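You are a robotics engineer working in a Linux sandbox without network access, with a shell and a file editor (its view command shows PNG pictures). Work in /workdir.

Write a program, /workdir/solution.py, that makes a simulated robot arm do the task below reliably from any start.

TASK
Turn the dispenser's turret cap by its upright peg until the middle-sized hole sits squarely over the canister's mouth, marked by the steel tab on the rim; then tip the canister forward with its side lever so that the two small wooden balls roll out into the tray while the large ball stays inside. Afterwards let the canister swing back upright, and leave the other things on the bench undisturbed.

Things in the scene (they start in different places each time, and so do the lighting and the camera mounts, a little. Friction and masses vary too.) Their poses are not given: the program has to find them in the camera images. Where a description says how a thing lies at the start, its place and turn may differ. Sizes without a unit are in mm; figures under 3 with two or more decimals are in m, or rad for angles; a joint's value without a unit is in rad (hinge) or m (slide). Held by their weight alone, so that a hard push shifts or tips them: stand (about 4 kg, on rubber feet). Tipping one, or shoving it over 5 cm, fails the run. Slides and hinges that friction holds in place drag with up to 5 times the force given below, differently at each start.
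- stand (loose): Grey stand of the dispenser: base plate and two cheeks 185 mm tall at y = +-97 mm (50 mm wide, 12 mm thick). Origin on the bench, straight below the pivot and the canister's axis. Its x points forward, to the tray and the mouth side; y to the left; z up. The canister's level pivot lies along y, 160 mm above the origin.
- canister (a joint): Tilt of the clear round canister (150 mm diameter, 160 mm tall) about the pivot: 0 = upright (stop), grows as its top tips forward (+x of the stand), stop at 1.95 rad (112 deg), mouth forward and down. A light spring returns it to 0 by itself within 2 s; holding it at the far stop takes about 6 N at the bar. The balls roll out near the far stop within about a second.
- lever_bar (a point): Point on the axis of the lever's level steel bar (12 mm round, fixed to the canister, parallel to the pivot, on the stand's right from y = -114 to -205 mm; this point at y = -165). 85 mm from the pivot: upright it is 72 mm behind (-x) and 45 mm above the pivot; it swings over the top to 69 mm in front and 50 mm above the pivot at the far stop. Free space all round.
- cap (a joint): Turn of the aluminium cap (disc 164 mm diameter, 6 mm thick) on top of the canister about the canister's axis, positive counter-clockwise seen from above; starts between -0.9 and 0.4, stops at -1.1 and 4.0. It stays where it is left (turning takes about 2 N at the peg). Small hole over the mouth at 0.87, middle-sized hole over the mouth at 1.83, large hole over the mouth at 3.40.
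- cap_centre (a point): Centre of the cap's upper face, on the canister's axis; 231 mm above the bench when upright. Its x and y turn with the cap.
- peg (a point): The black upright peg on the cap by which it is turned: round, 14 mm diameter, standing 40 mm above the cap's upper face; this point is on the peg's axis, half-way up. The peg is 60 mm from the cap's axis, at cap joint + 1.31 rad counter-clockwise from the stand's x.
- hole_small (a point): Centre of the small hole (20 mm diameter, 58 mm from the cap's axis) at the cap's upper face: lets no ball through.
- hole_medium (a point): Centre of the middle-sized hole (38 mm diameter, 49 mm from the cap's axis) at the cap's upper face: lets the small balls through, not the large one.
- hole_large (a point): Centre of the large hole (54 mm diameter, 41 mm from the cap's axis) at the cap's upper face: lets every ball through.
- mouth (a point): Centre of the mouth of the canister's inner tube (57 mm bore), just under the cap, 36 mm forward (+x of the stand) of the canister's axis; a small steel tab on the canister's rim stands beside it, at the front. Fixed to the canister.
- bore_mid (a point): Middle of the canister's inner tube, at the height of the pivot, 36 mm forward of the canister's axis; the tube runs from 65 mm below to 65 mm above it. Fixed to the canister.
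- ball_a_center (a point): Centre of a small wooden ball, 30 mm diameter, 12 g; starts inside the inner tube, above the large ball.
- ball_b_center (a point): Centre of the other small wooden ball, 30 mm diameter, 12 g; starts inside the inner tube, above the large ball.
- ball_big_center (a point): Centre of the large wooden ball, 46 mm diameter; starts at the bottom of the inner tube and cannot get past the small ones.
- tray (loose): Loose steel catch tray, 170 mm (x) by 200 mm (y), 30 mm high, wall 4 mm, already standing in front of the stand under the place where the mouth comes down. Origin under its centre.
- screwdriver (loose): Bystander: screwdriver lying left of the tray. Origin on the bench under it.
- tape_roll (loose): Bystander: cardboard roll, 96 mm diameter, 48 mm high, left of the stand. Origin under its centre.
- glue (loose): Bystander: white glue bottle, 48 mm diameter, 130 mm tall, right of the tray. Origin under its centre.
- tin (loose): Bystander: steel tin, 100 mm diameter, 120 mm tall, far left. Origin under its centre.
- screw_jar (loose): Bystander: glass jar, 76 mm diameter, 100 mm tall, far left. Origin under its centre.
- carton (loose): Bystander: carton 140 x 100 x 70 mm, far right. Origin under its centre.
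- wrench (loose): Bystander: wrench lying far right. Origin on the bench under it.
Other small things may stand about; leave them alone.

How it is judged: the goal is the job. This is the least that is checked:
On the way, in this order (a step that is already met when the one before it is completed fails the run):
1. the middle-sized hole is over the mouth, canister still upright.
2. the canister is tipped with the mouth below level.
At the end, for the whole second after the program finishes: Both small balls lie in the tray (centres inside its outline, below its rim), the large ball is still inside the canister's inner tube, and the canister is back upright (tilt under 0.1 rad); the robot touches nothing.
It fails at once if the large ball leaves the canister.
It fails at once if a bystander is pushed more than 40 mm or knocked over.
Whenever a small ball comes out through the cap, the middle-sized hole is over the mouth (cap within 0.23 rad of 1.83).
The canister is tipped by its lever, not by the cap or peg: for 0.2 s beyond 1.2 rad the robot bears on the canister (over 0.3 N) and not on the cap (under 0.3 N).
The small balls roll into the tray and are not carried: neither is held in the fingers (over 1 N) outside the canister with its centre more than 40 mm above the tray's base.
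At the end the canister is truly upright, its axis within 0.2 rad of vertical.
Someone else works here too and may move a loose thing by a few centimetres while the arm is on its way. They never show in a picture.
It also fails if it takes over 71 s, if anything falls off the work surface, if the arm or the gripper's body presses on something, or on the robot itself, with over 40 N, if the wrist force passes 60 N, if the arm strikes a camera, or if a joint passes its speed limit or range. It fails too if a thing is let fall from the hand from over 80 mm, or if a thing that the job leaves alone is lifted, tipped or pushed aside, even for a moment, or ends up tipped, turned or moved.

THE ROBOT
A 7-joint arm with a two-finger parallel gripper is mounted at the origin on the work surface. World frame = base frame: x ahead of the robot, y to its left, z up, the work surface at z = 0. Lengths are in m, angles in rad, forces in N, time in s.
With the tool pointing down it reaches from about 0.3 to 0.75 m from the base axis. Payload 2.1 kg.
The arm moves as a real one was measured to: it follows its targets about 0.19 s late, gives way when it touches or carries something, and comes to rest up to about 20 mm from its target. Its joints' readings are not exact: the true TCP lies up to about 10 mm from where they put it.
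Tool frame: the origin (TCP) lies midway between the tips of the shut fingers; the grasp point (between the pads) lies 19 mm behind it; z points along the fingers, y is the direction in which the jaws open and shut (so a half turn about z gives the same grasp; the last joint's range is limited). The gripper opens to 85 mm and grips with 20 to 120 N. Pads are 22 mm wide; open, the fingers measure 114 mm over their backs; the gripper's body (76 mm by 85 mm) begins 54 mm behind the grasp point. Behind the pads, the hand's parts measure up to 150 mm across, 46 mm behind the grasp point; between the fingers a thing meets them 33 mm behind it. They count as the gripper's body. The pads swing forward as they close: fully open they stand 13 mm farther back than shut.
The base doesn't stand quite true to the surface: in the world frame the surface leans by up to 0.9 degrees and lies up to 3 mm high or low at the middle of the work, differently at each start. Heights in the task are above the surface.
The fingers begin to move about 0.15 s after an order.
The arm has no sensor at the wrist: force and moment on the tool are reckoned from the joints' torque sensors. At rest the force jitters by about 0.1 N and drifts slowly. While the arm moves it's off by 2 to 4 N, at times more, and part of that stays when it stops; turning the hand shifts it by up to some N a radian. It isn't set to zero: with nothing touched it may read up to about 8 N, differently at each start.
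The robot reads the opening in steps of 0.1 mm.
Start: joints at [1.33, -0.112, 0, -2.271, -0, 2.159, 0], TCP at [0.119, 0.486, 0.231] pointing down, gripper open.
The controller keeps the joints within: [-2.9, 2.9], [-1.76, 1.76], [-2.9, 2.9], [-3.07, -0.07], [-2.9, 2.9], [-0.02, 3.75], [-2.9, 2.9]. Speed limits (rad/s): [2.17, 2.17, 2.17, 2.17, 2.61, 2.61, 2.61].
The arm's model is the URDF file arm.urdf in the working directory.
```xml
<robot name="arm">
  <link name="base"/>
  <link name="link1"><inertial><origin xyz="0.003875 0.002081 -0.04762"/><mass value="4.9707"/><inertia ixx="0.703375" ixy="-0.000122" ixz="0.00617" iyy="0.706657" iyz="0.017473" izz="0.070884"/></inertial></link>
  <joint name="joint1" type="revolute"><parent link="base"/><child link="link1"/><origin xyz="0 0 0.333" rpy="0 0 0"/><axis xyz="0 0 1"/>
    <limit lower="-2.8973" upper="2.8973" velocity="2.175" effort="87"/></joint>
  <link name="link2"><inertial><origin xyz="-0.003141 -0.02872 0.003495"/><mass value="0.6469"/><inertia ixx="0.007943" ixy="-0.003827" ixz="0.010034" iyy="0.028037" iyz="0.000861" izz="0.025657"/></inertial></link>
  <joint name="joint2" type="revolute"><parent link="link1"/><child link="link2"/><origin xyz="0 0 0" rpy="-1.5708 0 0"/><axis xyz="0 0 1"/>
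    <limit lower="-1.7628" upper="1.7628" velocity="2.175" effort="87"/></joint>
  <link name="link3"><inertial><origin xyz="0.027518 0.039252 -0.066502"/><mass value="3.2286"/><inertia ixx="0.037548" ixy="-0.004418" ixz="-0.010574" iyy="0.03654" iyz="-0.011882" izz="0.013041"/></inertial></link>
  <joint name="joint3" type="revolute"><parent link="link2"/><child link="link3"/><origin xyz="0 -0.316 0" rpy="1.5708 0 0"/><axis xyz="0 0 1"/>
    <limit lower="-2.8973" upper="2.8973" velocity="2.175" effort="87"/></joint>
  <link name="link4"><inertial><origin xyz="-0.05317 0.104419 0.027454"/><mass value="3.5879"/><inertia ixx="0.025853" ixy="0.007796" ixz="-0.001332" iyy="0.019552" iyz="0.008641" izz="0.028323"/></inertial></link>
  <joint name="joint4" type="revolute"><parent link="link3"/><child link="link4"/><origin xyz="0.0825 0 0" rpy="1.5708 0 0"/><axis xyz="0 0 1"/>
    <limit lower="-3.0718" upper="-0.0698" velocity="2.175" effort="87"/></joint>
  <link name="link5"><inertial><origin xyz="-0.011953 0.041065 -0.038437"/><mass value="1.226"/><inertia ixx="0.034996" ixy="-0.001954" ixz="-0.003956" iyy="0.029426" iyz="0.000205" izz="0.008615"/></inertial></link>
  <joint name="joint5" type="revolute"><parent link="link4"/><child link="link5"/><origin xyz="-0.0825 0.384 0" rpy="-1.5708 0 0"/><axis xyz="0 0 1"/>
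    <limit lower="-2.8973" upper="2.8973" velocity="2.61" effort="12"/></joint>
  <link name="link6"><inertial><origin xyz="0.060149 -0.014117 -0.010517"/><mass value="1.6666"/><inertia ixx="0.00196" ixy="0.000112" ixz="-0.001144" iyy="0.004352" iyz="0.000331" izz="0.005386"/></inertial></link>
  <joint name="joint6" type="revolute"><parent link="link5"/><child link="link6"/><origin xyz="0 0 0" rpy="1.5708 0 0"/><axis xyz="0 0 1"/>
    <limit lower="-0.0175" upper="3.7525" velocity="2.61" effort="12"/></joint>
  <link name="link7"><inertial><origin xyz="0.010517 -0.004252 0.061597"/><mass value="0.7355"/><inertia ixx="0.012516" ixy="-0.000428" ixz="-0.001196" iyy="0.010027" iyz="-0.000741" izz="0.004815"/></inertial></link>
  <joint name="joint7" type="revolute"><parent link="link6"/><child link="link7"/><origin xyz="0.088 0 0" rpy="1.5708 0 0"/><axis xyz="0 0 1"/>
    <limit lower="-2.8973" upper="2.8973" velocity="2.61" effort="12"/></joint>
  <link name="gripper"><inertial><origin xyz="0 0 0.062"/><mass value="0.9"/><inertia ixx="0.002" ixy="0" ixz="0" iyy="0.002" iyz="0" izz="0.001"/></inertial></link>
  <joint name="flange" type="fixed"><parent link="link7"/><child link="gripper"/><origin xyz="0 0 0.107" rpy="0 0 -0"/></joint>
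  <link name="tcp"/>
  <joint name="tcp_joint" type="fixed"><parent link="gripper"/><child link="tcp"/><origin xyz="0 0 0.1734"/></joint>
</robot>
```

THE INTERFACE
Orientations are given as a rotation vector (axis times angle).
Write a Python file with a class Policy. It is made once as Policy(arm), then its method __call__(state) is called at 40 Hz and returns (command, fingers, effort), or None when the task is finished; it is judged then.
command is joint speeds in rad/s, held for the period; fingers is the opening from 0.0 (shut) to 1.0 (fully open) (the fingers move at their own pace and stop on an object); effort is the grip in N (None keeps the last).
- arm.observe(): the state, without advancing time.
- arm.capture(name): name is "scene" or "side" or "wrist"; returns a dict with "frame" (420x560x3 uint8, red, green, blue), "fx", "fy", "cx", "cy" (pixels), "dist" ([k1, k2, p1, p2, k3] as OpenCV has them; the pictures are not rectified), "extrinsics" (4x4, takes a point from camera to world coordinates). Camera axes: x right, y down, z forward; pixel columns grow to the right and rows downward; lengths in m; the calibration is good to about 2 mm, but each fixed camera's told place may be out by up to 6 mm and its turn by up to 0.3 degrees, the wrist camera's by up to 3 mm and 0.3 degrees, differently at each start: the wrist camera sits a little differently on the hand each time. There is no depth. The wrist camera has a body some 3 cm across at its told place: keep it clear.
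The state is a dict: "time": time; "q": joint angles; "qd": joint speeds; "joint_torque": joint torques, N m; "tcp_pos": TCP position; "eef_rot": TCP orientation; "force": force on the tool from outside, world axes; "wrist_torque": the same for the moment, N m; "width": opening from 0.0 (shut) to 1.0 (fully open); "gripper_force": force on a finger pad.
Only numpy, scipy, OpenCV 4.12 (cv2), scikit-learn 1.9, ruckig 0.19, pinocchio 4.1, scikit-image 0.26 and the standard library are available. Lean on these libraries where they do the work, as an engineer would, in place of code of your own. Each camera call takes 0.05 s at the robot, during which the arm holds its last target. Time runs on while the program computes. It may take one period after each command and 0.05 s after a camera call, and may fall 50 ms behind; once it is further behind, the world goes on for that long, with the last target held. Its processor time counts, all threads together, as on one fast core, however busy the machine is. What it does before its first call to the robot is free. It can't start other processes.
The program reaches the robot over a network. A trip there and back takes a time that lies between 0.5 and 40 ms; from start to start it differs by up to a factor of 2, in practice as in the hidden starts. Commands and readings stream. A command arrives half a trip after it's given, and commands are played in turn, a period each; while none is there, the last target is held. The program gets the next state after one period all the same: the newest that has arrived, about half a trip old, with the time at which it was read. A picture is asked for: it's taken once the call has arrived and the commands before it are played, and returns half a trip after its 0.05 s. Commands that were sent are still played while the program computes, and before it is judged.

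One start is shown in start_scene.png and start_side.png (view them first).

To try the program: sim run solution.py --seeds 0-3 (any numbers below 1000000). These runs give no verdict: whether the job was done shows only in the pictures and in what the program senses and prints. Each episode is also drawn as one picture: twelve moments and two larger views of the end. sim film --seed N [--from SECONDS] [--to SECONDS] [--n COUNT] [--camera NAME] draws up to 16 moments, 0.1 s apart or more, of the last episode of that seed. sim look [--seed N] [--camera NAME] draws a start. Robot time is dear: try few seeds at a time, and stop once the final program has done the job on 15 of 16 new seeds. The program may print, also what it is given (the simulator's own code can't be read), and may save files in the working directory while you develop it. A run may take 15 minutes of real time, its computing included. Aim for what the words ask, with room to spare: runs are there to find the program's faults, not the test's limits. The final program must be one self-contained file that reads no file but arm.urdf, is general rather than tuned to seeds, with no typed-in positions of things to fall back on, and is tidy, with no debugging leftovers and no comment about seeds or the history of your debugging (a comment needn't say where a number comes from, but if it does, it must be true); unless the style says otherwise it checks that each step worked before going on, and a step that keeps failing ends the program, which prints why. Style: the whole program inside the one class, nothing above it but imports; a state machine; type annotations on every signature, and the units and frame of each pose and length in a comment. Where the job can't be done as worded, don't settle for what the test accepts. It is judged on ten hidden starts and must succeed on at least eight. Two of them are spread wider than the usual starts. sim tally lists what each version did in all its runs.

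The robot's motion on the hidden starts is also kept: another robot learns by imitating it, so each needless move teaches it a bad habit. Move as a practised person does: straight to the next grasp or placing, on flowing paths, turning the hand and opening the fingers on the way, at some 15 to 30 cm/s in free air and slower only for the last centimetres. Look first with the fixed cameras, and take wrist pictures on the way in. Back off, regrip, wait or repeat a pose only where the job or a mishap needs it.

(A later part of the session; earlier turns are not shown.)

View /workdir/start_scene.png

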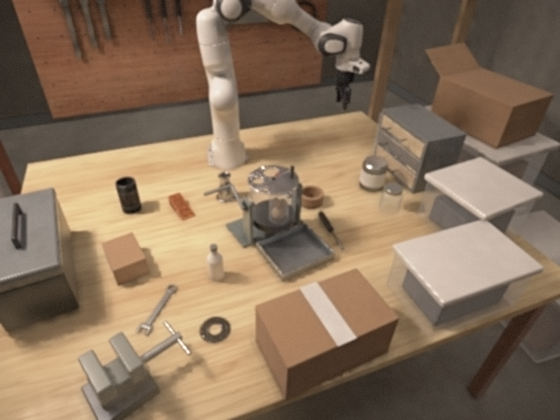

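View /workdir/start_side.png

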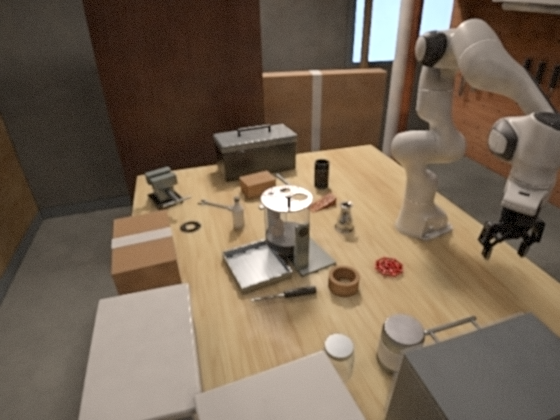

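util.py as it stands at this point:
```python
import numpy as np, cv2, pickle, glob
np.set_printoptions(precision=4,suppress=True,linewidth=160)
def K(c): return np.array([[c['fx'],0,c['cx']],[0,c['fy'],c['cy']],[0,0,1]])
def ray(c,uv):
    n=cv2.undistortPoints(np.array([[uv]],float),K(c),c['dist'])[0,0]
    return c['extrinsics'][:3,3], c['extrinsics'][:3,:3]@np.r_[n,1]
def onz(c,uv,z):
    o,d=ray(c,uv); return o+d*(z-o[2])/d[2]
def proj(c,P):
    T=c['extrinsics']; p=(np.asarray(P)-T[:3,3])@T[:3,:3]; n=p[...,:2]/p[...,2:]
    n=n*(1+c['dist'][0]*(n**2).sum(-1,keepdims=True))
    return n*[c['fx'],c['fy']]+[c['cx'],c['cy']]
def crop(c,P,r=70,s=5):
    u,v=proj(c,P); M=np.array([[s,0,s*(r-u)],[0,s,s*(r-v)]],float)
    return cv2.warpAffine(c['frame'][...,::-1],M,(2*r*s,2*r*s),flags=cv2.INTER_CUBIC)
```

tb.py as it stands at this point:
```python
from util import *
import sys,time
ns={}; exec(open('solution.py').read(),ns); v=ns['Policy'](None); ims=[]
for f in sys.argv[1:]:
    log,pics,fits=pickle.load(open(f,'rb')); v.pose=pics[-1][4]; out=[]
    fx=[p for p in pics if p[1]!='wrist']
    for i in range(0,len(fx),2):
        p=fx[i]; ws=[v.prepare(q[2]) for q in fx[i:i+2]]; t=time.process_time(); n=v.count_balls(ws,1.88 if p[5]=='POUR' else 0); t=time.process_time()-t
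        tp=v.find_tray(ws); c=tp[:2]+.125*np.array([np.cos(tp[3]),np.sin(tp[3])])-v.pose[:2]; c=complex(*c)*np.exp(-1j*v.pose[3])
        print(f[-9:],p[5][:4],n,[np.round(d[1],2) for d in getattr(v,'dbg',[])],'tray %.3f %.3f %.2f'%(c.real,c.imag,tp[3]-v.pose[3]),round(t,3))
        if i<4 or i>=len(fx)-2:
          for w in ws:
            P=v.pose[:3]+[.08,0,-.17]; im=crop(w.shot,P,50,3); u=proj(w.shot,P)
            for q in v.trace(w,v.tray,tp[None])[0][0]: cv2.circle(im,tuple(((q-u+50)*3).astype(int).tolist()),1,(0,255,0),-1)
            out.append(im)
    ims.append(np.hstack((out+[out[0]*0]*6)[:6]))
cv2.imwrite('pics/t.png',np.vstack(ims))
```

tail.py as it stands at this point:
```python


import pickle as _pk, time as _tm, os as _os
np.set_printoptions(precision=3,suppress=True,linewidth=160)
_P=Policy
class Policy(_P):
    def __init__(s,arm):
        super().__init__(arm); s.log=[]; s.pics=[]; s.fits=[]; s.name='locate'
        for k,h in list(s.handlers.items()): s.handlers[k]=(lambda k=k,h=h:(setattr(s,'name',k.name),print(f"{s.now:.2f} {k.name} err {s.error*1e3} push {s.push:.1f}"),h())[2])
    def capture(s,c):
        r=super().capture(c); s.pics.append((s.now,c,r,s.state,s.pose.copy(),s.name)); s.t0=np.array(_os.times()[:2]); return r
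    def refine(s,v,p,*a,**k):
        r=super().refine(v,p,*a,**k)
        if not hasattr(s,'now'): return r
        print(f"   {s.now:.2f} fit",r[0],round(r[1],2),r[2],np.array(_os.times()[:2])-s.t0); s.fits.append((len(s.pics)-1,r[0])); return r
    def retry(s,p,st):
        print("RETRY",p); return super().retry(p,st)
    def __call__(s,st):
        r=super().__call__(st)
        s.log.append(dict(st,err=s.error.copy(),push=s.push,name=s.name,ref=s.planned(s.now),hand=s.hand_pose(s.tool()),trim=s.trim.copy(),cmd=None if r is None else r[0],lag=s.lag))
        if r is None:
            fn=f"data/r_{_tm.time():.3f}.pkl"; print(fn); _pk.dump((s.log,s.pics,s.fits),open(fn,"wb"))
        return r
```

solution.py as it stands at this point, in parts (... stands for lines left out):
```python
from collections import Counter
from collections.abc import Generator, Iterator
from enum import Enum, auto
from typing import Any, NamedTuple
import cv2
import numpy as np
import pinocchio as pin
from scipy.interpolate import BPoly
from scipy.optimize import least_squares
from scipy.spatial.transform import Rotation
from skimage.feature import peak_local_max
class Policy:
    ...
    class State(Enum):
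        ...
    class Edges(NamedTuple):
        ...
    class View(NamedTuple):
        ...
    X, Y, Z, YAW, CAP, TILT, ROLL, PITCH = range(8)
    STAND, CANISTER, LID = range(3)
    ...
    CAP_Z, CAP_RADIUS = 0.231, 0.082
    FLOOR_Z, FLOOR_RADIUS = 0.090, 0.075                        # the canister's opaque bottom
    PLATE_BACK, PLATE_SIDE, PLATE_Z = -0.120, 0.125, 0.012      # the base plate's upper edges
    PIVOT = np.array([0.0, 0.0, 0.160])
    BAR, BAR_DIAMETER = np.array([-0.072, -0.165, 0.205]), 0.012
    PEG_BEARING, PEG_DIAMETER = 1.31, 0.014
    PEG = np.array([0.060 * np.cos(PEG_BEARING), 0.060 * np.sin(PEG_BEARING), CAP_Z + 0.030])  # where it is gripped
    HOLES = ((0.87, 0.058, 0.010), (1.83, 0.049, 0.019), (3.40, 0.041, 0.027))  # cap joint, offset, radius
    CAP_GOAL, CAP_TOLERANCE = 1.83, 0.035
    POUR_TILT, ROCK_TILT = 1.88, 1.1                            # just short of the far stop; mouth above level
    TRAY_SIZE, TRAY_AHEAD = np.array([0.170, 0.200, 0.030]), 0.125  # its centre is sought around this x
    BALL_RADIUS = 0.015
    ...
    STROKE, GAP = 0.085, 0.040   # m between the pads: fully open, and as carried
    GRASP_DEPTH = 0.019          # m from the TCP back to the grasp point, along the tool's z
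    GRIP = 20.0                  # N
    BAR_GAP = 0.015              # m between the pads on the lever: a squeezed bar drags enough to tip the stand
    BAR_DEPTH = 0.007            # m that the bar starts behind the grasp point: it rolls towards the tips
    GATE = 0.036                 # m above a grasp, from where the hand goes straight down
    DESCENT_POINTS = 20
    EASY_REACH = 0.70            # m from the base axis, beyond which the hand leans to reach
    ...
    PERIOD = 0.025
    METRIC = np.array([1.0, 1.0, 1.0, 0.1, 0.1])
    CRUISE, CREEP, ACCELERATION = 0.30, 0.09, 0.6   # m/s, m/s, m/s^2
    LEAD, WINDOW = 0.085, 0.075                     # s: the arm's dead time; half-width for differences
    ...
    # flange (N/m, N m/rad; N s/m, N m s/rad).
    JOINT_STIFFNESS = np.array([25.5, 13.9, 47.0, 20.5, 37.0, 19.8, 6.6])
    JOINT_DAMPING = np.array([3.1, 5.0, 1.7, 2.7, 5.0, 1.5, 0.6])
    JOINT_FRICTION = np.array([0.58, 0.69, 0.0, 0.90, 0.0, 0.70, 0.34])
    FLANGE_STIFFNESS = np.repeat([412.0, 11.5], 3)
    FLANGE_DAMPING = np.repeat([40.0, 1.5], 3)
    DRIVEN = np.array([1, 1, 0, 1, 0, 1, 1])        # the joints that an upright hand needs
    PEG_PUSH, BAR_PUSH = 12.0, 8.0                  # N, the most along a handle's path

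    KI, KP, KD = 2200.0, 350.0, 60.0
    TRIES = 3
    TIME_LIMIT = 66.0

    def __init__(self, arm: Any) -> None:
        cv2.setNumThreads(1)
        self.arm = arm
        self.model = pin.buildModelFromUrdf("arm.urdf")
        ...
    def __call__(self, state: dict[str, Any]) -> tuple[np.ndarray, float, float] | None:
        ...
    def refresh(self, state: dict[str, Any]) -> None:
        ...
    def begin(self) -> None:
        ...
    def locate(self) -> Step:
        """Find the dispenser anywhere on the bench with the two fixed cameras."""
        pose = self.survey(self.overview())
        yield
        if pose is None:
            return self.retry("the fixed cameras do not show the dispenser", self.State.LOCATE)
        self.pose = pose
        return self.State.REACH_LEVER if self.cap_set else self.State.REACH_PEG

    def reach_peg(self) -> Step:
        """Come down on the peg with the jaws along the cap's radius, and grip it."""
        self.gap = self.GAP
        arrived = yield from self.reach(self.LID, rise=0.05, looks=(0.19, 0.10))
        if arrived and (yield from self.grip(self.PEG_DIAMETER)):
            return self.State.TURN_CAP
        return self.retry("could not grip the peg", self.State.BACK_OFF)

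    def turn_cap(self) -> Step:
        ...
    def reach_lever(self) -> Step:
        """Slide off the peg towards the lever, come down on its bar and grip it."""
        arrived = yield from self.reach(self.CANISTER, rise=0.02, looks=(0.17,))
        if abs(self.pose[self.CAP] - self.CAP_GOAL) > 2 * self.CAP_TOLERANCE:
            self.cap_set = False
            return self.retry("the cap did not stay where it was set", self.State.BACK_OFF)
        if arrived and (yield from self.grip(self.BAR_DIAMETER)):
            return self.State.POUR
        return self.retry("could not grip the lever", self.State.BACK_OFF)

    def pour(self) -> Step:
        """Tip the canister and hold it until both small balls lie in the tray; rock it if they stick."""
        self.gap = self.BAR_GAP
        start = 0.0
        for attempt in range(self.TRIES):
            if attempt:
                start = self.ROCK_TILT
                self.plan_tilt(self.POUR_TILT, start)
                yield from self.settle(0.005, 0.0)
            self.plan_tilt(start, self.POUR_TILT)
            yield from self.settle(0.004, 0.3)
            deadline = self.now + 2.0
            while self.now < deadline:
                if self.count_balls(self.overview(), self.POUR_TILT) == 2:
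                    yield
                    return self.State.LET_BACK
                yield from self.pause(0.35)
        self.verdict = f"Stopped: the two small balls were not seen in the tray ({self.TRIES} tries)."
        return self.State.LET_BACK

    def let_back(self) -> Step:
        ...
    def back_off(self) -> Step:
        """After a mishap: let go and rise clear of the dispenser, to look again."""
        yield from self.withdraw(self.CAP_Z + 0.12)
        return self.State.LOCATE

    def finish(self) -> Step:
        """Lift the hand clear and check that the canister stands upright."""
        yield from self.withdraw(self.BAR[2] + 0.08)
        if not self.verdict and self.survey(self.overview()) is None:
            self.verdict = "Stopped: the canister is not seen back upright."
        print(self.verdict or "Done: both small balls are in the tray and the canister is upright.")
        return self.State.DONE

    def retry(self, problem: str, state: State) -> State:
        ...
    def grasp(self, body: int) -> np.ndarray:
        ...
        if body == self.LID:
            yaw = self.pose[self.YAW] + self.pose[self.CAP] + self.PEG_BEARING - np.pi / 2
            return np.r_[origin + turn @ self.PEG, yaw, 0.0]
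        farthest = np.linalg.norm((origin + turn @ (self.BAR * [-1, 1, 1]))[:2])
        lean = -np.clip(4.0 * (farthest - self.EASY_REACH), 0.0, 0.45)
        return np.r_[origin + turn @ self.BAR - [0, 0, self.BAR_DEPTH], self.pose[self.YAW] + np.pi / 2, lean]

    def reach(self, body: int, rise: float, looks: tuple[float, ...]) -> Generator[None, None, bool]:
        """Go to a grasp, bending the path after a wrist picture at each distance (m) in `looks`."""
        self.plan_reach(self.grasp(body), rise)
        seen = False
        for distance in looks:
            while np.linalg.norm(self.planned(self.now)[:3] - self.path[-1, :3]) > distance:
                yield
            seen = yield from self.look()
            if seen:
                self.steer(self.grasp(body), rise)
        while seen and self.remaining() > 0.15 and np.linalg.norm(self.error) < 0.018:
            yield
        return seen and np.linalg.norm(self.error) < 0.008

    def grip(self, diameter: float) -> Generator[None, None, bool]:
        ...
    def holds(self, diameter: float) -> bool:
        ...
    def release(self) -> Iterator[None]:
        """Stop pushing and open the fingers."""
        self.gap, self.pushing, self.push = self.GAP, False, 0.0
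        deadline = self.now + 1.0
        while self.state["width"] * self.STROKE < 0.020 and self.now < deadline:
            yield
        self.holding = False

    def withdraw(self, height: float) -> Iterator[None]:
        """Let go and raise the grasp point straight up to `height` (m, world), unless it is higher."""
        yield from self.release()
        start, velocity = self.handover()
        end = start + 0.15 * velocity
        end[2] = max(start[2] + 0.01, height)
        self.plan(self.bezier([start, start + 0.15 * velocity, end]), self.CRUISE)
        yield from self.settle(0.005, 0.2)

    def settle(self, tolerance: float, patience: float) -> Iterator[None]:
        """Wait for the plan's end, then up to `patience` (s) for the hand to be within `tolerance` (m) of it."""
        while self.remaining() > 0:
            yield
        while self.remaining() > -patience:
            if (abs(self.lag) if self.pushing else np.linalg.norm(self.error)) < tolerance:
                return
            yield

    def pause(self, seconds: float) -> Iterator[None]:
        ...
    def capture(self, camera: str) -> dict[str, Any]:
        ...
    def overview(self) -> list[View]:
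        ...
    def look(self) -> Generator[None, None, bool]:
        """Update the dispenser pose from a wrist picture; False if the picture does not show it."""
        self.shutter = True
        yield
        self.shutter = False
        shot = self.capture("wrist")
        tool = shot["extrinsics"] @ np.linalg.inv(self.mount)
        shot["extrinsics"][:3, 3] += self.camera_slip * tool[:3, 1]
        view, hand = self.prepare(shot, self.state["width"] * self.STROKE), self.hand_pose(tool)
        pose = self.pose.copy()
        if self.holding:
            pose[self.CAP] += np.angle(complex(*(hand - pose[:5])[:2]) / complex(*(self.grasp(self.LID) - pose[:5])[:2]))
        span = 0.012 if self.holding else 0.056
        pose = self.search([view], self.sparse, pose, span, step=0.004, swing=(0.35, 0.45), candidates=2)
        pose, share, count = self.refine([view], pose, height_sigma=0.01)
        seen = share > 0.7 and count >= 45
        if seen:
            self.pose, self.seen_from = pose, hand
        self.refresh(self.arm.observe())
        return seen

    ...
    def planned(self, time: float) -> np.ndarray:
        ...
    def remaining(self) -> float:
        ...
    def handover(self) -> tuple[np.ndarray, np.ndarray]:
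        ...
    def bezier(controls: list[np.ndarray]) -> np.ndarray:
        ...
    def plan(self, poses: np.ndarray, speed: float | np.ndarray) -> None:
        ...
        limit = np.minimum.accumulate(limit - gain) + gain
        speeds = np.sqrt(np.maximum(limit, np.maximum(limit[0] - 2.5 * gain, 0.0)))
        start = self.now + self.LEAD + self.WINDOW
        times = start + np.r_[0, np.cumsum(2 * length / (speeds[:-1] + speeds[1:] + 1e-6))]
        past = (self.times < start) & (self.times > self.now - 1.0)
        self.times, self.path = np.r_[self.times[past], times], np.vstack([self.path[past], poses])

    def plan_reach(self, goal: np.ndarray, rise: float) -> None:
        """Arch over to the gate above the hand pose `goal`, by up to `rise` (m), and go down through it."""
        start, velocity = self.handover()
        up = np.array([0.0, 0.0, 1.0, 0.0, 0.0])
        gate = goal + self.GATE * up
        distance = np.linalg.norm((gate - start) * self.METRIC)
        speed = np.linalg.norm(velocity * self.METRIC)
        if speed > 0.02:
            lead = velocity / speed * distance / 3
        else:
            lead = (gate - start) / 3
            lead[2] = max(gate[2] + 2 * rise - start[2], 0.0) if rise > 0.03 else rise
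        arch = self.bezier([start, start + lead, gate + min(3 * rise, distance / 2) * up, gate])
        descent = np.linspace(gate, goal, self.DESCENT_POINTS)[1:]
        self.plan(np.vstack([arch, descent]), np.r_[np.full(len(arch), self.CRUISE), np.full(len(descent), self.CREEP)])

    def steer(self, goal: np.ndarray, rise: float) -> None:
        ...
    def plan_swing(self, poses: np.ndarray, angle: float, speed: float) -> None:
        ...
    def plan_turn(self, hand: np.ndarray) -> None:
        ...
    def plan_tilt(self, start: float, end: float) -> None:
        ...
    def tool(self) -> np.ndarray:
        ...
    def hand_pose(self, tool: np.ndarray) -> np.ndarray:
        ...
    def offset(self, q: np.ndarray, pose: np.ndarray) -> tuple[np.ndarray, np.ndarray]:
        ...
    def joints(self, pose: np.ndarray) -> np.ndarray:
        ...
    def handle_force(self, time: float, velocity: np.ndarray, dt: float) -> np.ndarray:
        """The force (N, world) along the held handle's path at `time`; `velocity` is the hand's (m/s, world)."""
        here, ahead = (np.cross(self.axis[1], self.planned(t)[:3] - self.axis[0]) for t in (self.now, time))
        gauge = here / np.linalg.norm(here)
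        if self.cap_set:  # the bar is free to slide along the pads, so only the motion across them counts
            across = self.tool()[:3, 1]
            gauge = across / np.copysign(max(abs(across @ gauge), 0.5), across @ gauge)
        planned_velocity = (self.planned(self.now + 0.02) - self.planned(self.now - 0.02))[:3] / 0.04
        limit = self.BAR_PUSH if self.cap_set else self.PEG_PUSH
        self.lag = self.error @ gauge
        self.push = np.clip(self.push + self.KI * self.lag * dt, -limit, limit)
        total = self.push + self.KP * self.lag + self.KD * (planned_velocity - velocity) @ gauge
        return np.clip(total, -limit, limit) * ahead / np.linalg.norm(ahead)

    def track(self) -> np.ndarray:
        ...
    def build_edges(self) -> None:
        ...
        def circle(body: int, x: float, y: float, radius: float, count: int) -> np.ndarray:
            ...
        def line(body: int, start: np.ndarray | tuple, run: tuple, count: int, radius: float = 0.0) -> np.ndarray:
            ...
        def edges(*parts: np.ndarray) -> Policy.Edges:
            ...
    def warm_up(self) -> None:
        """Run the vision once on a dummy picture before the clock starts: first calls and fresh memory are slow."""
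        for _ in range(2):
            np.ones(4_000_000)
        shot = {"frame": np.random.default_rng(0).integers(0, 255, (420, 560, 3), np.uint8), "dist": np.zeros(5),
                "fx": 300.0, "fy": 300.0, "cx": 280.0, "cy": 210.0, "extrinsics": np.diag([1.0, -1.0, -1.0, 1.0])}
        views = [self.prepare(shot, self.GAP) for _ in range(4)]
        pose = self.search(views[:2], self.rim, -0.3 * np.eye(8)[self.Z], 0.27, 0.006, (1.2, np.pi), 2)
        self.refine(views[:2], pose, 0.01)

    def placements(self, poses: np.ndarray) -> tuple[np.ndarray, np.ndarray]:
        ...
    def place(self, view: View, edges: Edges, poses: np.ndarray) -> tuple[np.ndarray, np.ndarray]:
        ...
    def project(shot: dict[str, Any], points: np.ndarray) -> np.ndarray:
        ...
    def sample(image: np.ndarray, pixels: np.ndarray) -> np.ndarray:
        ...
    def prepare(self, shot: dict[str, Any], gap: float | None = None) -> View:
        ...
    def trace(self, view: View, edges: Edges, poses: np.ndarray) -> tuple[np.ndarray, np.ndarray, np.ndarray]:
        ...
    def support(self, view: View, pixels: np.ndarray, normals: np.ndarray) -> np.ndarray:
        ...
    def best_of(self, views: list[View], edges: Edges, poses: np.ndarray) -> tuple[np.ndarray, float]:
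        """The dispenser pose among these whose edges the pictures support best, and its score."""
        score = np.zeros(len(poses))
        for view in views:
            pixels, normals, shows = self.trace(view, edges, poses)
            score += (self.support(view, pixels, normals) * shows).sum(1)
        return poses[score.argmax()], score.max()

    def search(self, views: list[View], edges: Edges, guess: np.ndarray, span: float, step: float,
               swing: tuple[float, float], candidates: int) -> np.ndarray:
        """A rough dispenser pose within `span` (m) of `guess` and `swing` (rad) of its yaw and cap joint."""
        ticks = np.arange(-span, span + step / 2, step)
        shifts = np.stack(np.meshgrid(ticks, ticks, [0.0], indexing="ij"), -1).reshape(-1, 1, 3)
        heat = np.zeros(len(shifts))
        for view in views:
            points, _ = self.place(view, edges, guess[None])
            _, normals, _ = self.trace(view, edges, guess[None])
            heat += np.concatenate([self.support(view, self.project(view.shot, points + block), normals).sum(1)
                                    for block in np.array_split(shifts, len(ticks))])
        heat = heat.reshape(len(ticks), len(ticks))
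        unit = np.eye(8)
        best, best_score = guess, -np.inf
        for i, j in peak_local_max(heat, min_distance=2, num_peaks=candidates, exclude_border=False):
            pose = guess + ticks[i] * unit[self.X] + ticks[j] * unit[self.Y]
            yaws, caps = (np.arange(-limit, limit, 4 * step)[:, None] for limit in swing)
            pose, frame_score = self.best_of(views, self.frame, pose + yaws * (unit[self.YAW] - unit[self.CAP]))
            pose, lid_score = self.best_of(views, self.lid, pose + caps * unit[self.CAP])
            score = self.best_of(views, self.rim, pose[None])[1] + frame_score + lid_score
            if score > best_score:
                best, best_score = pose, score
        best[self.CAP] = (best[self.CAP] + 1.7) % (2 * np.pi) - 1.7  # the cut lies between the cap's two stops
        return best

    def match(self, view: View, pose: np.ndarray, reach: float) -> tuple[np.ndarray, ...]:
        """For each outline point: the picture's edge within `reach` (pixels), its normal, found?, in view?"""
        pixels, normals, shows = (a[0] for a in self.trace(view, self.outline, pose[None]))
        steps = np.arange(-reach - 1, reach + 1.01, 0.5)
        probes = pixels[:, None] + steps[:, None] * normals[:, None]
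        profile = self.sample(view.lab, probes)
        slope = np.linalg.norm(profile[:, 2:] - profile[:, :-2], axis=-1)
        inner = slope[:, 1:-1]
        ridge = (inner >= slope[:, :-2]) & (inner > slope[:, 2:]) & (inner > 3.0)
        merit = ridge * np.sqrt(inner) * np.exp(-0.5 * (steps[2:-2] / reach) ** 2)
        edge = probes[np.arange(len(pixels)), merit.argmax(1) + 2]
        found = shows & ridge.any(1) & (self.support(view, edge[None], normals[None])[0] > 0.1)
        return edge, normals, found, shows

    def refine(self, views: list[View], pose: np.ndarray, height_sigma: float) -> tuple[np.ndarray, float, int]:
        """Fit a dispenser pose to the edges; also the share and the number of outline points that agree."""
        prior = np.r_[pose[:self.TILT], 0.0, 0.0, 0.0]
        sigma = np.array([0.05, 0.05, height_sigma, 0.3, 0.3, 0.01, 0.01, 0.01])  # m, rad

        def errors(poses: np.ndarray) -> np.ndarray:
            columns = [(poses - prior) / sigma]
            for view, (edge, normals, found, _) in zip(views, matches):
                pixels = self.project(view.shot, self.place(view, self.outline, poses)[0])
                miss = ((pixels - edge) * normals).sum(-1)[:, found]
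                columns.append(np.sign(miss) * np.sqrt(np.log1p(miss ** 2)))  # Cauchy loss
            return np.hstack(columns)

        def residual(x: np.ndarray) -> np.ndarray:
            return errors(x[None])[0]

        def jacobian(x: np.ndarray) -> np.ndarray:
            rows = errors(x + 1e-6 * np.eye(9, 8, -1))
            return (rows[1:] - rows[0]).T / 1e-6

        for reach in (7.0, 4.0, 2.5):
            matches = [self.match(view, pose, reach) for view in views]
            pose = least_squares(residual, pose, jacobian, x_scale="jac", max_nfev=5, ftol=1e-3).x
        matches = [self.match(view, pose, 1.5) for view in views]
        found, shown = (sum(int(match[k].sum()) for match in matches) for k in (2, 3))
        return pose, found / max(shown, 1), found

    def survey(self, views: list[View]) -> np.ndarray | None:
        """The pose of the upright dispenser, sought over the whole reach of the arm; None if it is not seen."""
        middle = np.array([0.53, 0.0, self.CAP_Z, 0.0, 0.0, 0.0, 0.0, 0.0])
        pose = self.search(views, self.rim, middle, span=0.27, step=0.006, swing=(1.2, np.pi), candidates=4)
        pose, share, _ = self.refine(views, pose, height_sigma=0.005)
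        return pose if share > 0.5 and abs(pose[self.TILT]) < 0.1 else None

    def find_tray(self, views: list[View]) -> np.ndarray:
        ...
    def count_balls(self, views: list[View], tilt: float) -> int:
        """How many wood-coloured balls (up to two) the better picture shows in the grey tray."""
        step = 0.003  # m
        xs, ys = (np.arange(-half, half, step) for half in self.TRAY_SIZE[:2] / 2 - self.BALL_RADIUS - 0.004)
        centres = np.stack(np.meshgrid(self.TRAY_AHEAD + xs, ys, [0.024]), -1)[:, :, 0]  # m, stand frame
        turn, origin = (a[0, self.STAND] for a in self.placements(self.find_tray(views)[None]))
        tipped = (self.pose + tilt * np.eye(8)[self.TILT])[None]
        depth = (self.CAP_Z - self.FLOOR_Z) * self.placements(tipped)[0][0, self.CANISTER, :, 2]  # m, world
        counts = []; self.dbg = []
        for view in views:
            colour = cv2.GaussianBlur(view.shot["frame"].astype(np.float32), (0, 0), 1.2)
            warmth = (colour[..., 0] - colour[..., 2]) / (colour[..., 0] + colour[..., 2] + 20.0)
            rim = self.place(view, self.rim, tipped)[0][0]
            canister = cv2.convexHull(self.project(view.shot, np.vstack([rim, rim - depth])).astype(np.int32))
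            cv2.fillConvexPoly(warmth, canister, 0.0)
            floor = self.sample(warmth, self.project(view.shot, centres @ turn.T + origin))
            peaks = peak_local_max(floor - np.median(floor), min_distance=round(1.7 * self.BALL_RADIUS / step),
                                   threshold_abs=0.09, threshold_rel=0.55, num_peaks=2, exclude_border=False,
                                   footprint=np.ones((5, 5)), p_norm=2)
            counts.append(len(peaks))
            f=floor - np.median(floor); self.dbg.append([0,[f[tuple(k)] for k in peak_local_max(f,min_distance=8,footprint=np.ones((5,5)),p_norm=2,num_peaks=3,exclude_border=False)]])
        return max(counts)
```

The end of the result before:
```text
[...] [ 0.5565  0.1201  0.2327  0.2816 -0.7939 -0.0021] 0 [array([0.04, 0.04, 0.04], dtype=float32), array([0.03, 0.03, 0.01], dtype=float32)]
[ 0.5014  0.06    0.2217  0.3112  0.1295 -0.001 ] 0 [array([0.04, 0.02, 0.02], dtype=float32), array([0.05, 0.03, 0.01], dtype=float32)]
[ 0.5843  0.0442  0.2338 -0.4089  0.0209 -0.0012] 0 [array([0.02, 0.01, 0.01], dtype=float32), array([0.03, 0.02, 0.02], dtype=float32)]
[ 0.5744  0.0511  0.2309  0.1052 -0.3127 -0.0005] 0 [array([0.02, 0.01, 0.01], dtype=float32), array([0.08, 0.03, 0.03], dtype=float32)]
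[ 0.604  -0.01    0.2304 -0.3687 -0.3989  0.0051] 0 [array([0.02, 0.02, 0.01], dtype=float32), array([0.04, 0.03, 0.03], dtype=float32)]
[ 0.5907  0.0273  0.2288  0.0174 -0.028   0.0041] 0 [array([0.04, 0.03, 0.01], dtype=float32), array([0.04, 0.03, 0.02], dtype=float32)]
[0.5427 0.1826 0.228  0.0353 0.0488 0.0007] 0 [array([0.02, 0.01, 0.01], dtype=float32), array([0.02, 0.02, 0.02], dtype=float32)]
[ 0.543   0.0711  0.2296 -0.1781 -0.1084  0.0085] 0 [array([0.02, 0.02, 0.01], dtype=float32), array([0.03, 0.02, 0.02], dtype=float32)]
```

```bash
cd /workdir; python - <<'E'
s=open('solution.py').read()
def rep(a,b):
    global s
    assert s.count(a)==1,a
    s=s.replace(a,b)
rep("counts = []; self.dbg = []","counts = []")
a=s.index("            peaks = peak_local_max(floor"); 
s=s[:a]+'''            floor -= np.maximum(*(np.percentile(floor, 30, axis, keepdims=True) for axis in (0, 1)))  # and the walls
            peaks = peak_local_max(floor, min_distance=round(1.7 * self.BALL_RADIUS / step), threshold_abs=0.085,
                                   threshold_rel=0.5, num_peaks=2, exclude_border=False, footprint=np.ones((5, 5)),
                                   p_norm=2)
            counts.append(len(peaks))
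        return max(counts)
'''
rep("            floor -= np.maximum(*(np.percentile(floor, 30, axis, keepdims=True) for axis in (0, 1)))  # and the walls\n",
"""            strips = [np.percentile(floor, 30, axis, keepdims=True) for axis in (0, 1)]  # the tray's tint and walls
            floor -= np.maximum(*strips)
""")
# reach
rep("self.reach(self.LID, rise=0.05, looks","self.reach(self.LID, arch=0.14, looks")
rep("self.reach(self.CANISTER, rise=0.02, looks=(0.17,))","self.reach(self.CANISTER, arch=0.06, looks=(0.25,))")
s=s.replace("rise: float","arch: float").replace(", rise)",", arch)")
rep('''"""Arch over to the gate above the hand pose `goal`, by up to `rise` (m), and go down through it."""''',
    '''"""Curve over to the gate above the hand pose `goal`, aiming `arch` (m) above it, and go down through it."""''')
rep("""            lead[2] = max(gate[2] + 2 * rise - start[2], 0.0) if rise > 0.03 else rise
        arch = self.bezier([start, start + lead, gate + min(3 * rise, distance / 2) * up, gate])
        descent = np.linspace(gate, goal, self.DESCENT_POINTS)[1:]
        self.plan(np.vstack([arch, descent]), np.r_[np.full(len(arch), self.CRUISE), np.full(len(descent), self.CREEP)])
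""","""            lead[2] = max(gate[2] + min(arch, distance / 2) - start[2], 0.0) * 2 / 3
        curve = self.bezier([start, start + lead, gate + min(arch, distance / 2) * up, gate])
        descent = np.linspace(gate, goal, self.DESCENT_POINTS)[1:]
        self.plan(np.vstack([curve, descent]), np.repeat([self.CRUISE, self.CREEP], [len(curve), len(descent)]))
""")
# back off / finish
rep('''rise clear of the dispenser, to look again."""
        yield from self.withdraw(self.CAP_Z + 0.12)
''','''rise to a place over the peg, from where all cameras see the dispenser."""
        yield from self.withdraw(self.grasp(self.LID)[:3] + [0.0, 0.0, 0.09])
''')
rep("""        yield from self.withdraw(self.BAR[2] + 0.08)
""","""        yield from self.withdraw(self.handover()[0][:3] + [0.0, 0.0, 0.06])
""")
a=s.index("    def withdraw("); b=s.index("    def settle(")
s=s[:a]+'''    def withdraw(self, point: np.ndarray) -> Iterator[None]:
        """Let go and take the grasp point upwards, then across, to `point` (m, world)."""
        yield from self.release()
        start, velocity = self.handover()
        braked = start + 0.15 * velocity
        risen = np.r_[braked[:2], point[2], braked[3:]]
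        self.plan(self.bezier([start, braked, risen, risen, np.r_[point, braked[3], 0.0]]), self.CRUISE)
        yield from self.settle(0.005, 0.2)

'''+s[b:]
rep("np.r_[point, braked[3], 0.0]","np.r_[point, braked[3:]]")
rep("""        self.pose = pose
        return self.State.REACH_LEVER if""","""        if self.cap_set:
            pose[self.CAP] = self.pose[self.CAP]  # the wrist camera has measured it better
        self.pose = pose
        return self.State.REACH_LEVER if""")
rep("""        if abs(self.pose[self.CAP] - self.CAP_GOAL) > 2 * self.CAP_TOLERANCE:""","""        if abs(self.pose[self.CAP] - self.CAP_GOAL) > self.CAP_TOLERANCE + 0.025:""")
rep("""                if self.count_balls(self.overview(), self.POUR_TILT) == 2:
                    yield
                    return self.State.LET_BACK
                yield from self.pause(0.35)
""","""                views = self.overview()
                if self.count_balls(views, self.POUR_TILT) == 2:
                    self.refresh(self.arm.observe())
                    return self.State.LET_BACK
                yield from self.pause(0.35)
            if self.survey(views) is not None:
                return self.retry("the canister did not follow the hand", self.State.BACK_OFF)
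            self.refresh(self.arm.observe())
""")
rep("""        pose = self.survey(self.overview())
        yield
""","""        pose = self.survey(self.overview())
        self.refresh(self.arm.observe())
""")
rep("""self.state["width"] * self.STROKE < 0.020 and self.now < deadline""","""self.holding and self.state["width"] * self.STROKE < self.BAR_GAP + 0.001 and self.now < deadline""")
rep("    KI, KP, KD = 2200.0, 350.0, 60.0\n","")
rep("    PEG_PUSH, BAR_PUSH =","    PUSH_I, PUSH_P, PUSH_D = 2200.0, 350.0, 60.0    # N/(m s), N/m, N s/m on the lag along a handle's path\n    PEG_PUSH, BAR_PUSH =")
s=s.replace("self.KI","self.PUSH_I").replace("self.KP","self.PUSH_P").replace("self.KD","self.PUSH_D")
open('solution.py','w').write(s)
E
python tb.py $(ls data/r_* | tail -5) | cut -c1-18 | tr '\n' ';'
cat > ts.py <<'E'
from util import *
import sys
ns={}; exec(open('solution.py').read(),ns); v=ns['Policy'](None); rng=np.random.default_rng(0)
for f in sys.argv[1:]:
    log,pics,fits=pickle.load(open(f,'rb')); F=dict(fits)
    fx=[p for p in pics if p[1]!='wrist' and p[5]=='POUR'][:2]; print('survey while tipped',v.survey([v.prepare(q[2]) for q in fx]))
    for i,p in enumerate(pics):
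        if p[1]=='wrist' and p[5].startswith('REACH'):
            w=v.prepare(p[2],.04); ok=bad=0
            for k in range(20):
                g=F[i].copy(); g[5:]=0; a=rng.uniform(0,7); g[:2]+=rng.uniform(.02,.05)*np.array([np.cos(a),np.sin(a)]); g[2]+=rng.uniform(-.012,.004); g[3]+=rng.uniform(-.25,.25); g[4]+=rng.uniform(-.1,.1)
                q=v.search([w],v.sparse,g,.056,.004,(.35,.45),2); q,sh,n=v.refine([w],q,.01)
                good=np.abs(q-F[i])[:3].max()<.003 and np.abs(q-F[i])[3:5].max()<.03; seen=sh>.7 and n>=45; ok+=good and seen; bad+=seen and not good
                if seen and not good: print('    ',q-F[i],sh,n)
            print(f[-9:],p[5],ok,bad)
E
echo; python ts.py $(ls data/r_* | tail -5)
```

```text
1.167.pkl loca 0 [;1.167.pkl POUR 2 [;1.167.pkl POUR 2 [;1.167.pkl POUR 2 [;1.167.pkl POUR 2 [;1.167.pkl POUR 2 [;1.167.pkl POUR 2 [;1.167.pkl POUR 2 [;1.167.pkl POUR 2 [;1.167.pkl FINI 2 [;0.969.pkl loca 0 [;0.969.pkl POUR 2 [;0.969.pkl FINI 2 [;2.673.pkl loca 0 [;2.673.pkl POUR 2 [;2.673.pkl FINI 2 [;3.604.pkl loca 0 [;3.604.pkl POUR 2 [;3.604.pkl FINI 2 [;5.681.pkl loca 0 [;5.681.pkl POUR 2 [;5.681.pkl FINI 2 [;
survey while tipped None
1.167.pkl REACH_PEG 20 0
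1.167.pkl REACH_PEG 19 0
     [-0.0008  0.0012 -0.0104  0.0024  0.0816  0.0077 -0.0094  0.0013] 0.7479674796747967 92
     [-0.0019  0.0005 -0.0035  0.0082  0.0449  0.0118 -0.0025 -0.0054] 0.7033898305084746 83
     [-0.0006  0.0004 -0.0071  0.0016  0.0326  0.0102 -0.0048  0.0011] 0.7459016393442623 91
     [-0.0011  0.001  -0.0106  0.0031  0.0884  0.011  -0.0089  0.0007] 0.7642276422764228 94
1.167.pkl REACH_LEVER 11 4
survey while tipped None
0.969.pkl REACH_PEG 20 0
     [-0.      0.0006 -0.0042  0.0004  0.0421  0.0114  0.0011  0.0006] 0.7911392405063291 125
0.969.pkl REACH_PEG 19 1
     [-0.0009  0.0013 -0.0053  0.0024  0.0229  0.0104 -0.007   0.0006] 0.7301587301587301 92
0.969.pkl REACH_LEVER 17 1
survey while tipped None
2.673.pkl REACH_PEG 20 0
2.673.pkl REACH_PEG 19 0
     [-0.0024  0.0005 -0.0052  0.0116  0.0365  0.0133 -0.0056  0.0093] 0.7416666666666667 89
     [-0.0046 -0.0006 -0.0076  0.0285  0.1788  0.0067  0.0028 -0.0025] 0.7542372881355932 89
     [-0.0011 -0.0002 -0.0017  0.0091  0.0396  0.0026 -0.0013  0.0126] 0.8333333333333334 100
     [ 0.0008  0.0004 -0.0004  0.0811 -0.0793 -0.0041  0.013   0.0123] 0.9016393442622951 110
     [-0.0017  0.0005 -0.0037  0.0081  0.018   0.0127 -0.0046  0.0115] 0.75 90
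2.673.pkl REACH_LEVER 14 5
survey while tipped None
     [-0.0003  0.0011 -0.0015 -0.0024  0.0389  0.0134 -0.0052 -0.0008] 0.8769230769230769 114
3.604.pkl REACH_PEG 17 1
3.604.pkl REACH_PEG 19 0
     [-0.0014  0.0006 -0.0018  0.0383  0.0015  0.0106  0.002   0.0062] 0.819672131147541 100
     [ 0.0003 -0.      0.0004  0.0624 -0.0669 -0.007  -0.0131  0.0122] 0.9105691056910569 112
     [ 0.0003 -0.      0.0005  0.0814 -0.0846 -0.0071 -0.0104  0.0115] 0.8852459016393442 108
     [ 0.0006  0.0001 -0.      0.056  -0.0536 -0.007   0.0085  0.0099] 0.943089430894309 116
     [ 0.0003 -0.      0.0004  0.0622 -0.0665 -0.008  -0.0132  0.013 ] 0.9098360655737705 111
     [-0.0013  0.0016 -0.0051  0.0299 -0.0021  0.0165 -0.0015  0.0014] 0.7868852459016393 96
     [-0.002   0.0017 -0.0058  0.0371  0.0002  0.0214 -0.0021  0.0053] 0.8278688524590164 101
3.604.pkl REACH_LEVER 7 7
survey while tipped None
5.681.pkl REACH_PEG 20 0
     [-0.     -0.0001 -0.0009 -0.0602  0.058  -0.0003 -0.0059  0.0197] 0.8113207547169812 129
5.681.pkl REACH_PEG 17 1
     [-0.0009  0.0012 -0.0058  0.0012  0.0243  0.0118 -0.0067  0.0006] 0.7916666666666666 95
     [-0.0012  0.0016 -0.0049  0.0044  0.0828  0.01   -0.0068 -0.0017] 0.7542372881355932 89
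     [ 0.0021  0.0001 -0.0015  0.0078 -0.042   0.003   0.0015  0.0099] 0.7796610169491526 92
     [ 0.0022  0.0002 -0.0022  0.0077 -0.0388  0.0051  0.0004  0.0108] 0.7647058823529411 91
5.681.pkl REACH_LEVER 12 4
```

```bash
cd /workdir; python - <<'E'
s=open('solution.py').read()
def rep(a,b):
    global s
    assert s.count(a)==1,a
    s=s.replace(a,b)
rep("looks=(0.25,)","looks=(0.155,)")
rep("""        span = 0.012 if self.holding else 0.056
        pose = self.search([view], self.sparse, pose, span, step=0.004, swing=(0.35, 0.45), candidates=2)
        pose, share, count = self.refine([view], pose, height_sigma=0.01)
        seen = share > 0.7 and count >= 45
""","""        pose, seen = self.follow(view, pose)
""")
rep("    def survey(",'''    def follow(self, view: View, guess: np.ndarray) -> tuple[np.ndarray, bool]:
        """The dispenser pose in a wrist picture and whether it fits; unless held, it may have been moved."""
        if not self.holding:
            guess = self.search([view], self.sparse, guess, span=0.056, step=0.004, swing=(0.35, 0.35), candidates=2)
            guess, _, _ = self.refine([view], guess, height_sigma=0.02, reaches=(10.0, 6.0, 4.0))
        pose, _ = self.align([view], guess, step=0.01, swing=(0.02 if self.holding else 0.15, 0.35))
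        pose, share, count = self.refine([view], pose, height_sigma=0.01, reaches=(7.0, 4.0, 2.5))
        return pose, share > 0.78 and count >= 45

    def survey(''')
rep("pose, height_sigma=0.005)","pose, height_sigma=0.005, reaches=(4.0, 3.0, 2.5))")
rep("self.refine(views[:2], pose, 0.01)","self.refine(views[:2], pose, 0.01, (7.0,))")
rep("    def refine(self, views: list[View], pose: np.ndarray, height_sigma: float) -> tuple[np.ndarray, float, int]:\n        \"\"\"Fit a dispenser pose to the edges; also the share and the number of outline points that agree.\"\"\"",
"""    def refine(self, views: list[View], pose: np.ndarray, height_sigma: float,
               reaches: tuple[float, ...]) -> tuple[np.ndarray, float, int]:
        \"\"\"Fit a dispenser pose to edges within each of `reaches` (pixels) in turn; also the share and the
        number of outline points that agree. The given height is trusted to `height_sigma` (m).\"\"\"""")
rep("for reach in (7.0, 4.0, 2.5):","for reach in reaches:")
rep("np.sign(miss) * np.sqrt(np.log1p(miss ** 2)))  # Cauchy loss","np.sign(miss) * np.sqrt(np.log1p((2.5 * miss / reach) ** 2)) * reach / 2.5)  # Cauchy loss")
rep("max_nfev=5","max_nfev=4")
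a=s.index("        unit = np.eye(8)\n"); b=s.index("    def match(")
s=s[:a]+'''        peaks = peak_local_max(heat, min_distance=2, num_peaks=candidates, exclude_border=False)
        best, best_score = guess, -np.inf
        for peak in peaks:
            pose, score = self.align(views, guess + np.r_[ticks[peak], np.zeros(6)], 4 * step, swing)
            if score > best_score:
                best, best_score = pose, score
        return best

'''+s[b:]
rep("    def search(",'''    def align(self, views: list[View], pose: np.ndarray, step: float,
              swing: tuple[float, float]) -> tuple[np.ndarray, float]:
        """Scan the stand's yaw, then the cap's joint, by +-`swing` in steps of `step` (rad); best pose and score."""
        unit = np.eye(8)
        yaws, caps = (np.arange(-limit, limit + step / 2, step)[:, None] for limit in swing)
        pose, frame_score = self.best_of(views, self.frame, pose + yaws * (unit[self.YAW] - unit[self.CAP]))
        pose, lid_score = self.best_of(views, self.lid, pose + caps * unit[self.CAP])
        pose[self.CAP] = (pose[self.CAP] + 1.7) % (2 * np.pi) - 1.7  # the cut lies between the cap's two stops
        return pose, self.best_of(views, self.rim, pose[None])[1] + frame_score + lid_score

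    def search(''')
open('solution.py','w').write(s)
s=open('ts.py').read()
rep("q=v.search([w],v.sparse,g,.056,.004,(.35,.45),2); q,sh,n=v.refine([w],q,.01)","t=time.process_time(); q,seen=v.follow(w,g); t=time.process_time()-t")
rep("; seen=sh>.7 and n>=45",""); rep(",sh,n)",")"); rep("ok,bad)","ok,bad,round(t,3))"); rep("import sys","import sys,time")
rep("g[2]+=rng.uniform(-.012,.004)","g[2]+=rng.uniform(-.012,.004)*(p[5]=='REACH_PEG')")
open('ts.py','w').write(s)
s=open('tail.py').read()
rep("if not hasattr(s,'now'): return r","if not hasattr(s,'now') or k.get('height_sigma')==.02: return r")
open('tail.py','w').write(s)
E
python ts.py $(ls data/r_* | tail -5)
python - <<'E'
from util import *
ns={}; exec(open('solution.py').read(),ns); v=ns['Policy'](None)
for f in sorted(glob.glob('data/p0*')):
    d=pickle.load(open(f,'rb')); ws=[v.prepare(d[c]) for c in ('scene','side')]; v.pose=v.survey(ws); print(v.pose[:6],v.refine(ws,v.pose,.005,(2.5,))[1],v.count_balls(ws,0))
E
```

```text
survey while tipped None
1.167.pkl REACH_PEG 20 0 0.09
1.167.pkl REACH_PEG 19 0 0.055
1.167.pkl REACH_LEVER 19 0 0.072
survey while tipped None
0.969.pkl REACH_PEG 20 0 0.072
0.969.pkl REACH_PEG 20 0 0.068
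0.969.pkl REACH_LEVER 20 0 0.066
survey while tipped None
2.673.pkl REACH_PEG 20 0 0.078
2.673.pkl REACH_PEG 19 0 0.073
2.673.pkl REACH_LEVER 20 0 0.052
survey while tipped None
3.604.pkl REACH_PEG 19 0 0.051
3.604.pkl REACH_PEG 19 0 0.051
3.604.pkl REACH_LEVER 18 0 0.048
survey while tipped None
5.681.pkl REACH_PEG 20 0 0.048
5.681.pkl REACH_PEG 18 0 0.046
5.681.pkl REACH_LEVER 18 0 0.048
[ 0.5668  0.0481  0.2335  0.3343  0.3159 -0.0075] 0.7616099071207431 0
[ 0.5199 -0.0506  0.229  -0.0094  0.3353  0.0012] 0.75 0
[ 0.5096  0.0218  0.2272 -0.159   0.127  -0.0024] 0.8123167155425219 0
[ 0.5019  0.0047  0.2318 -0.1505  0.2247  0.0152] 0.7970588235294118 0
[ 0.5564  0.1202  0.233   0.2785 -0.7901 -0.0034] 0.7222222222222222 0
[ 0.5012  0.0604  0.2228  0.3128  0.1204 -0.0009] 0.6882716049382716 0
[ 0.5847  0.0438  0.2338 -0.4054  0.0315 -0.0004] 0.7703488372093024 0
[ 0.5752  0.0505  0.2295  0.0972 -0.2715  0.002 ] 0.6566265060240963 0
[ 0.604  -0.0103  0.2303 -0.3732 -0.3901  0.005 ] 0.8144927536231884 0
[ 0.5903  0.0273  0.2278  0.0127 -0.0334  0.004 ] 0.7432835820895523 0
[ 0.5424  0.1829  0.2289 -0.0045  0.0861  0.0044] 0.7910447761194029 0
[ 0.5426  0.071   0.2294 -0.1763 -0.1255  0.0036] 0.8362573099415205 0
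```

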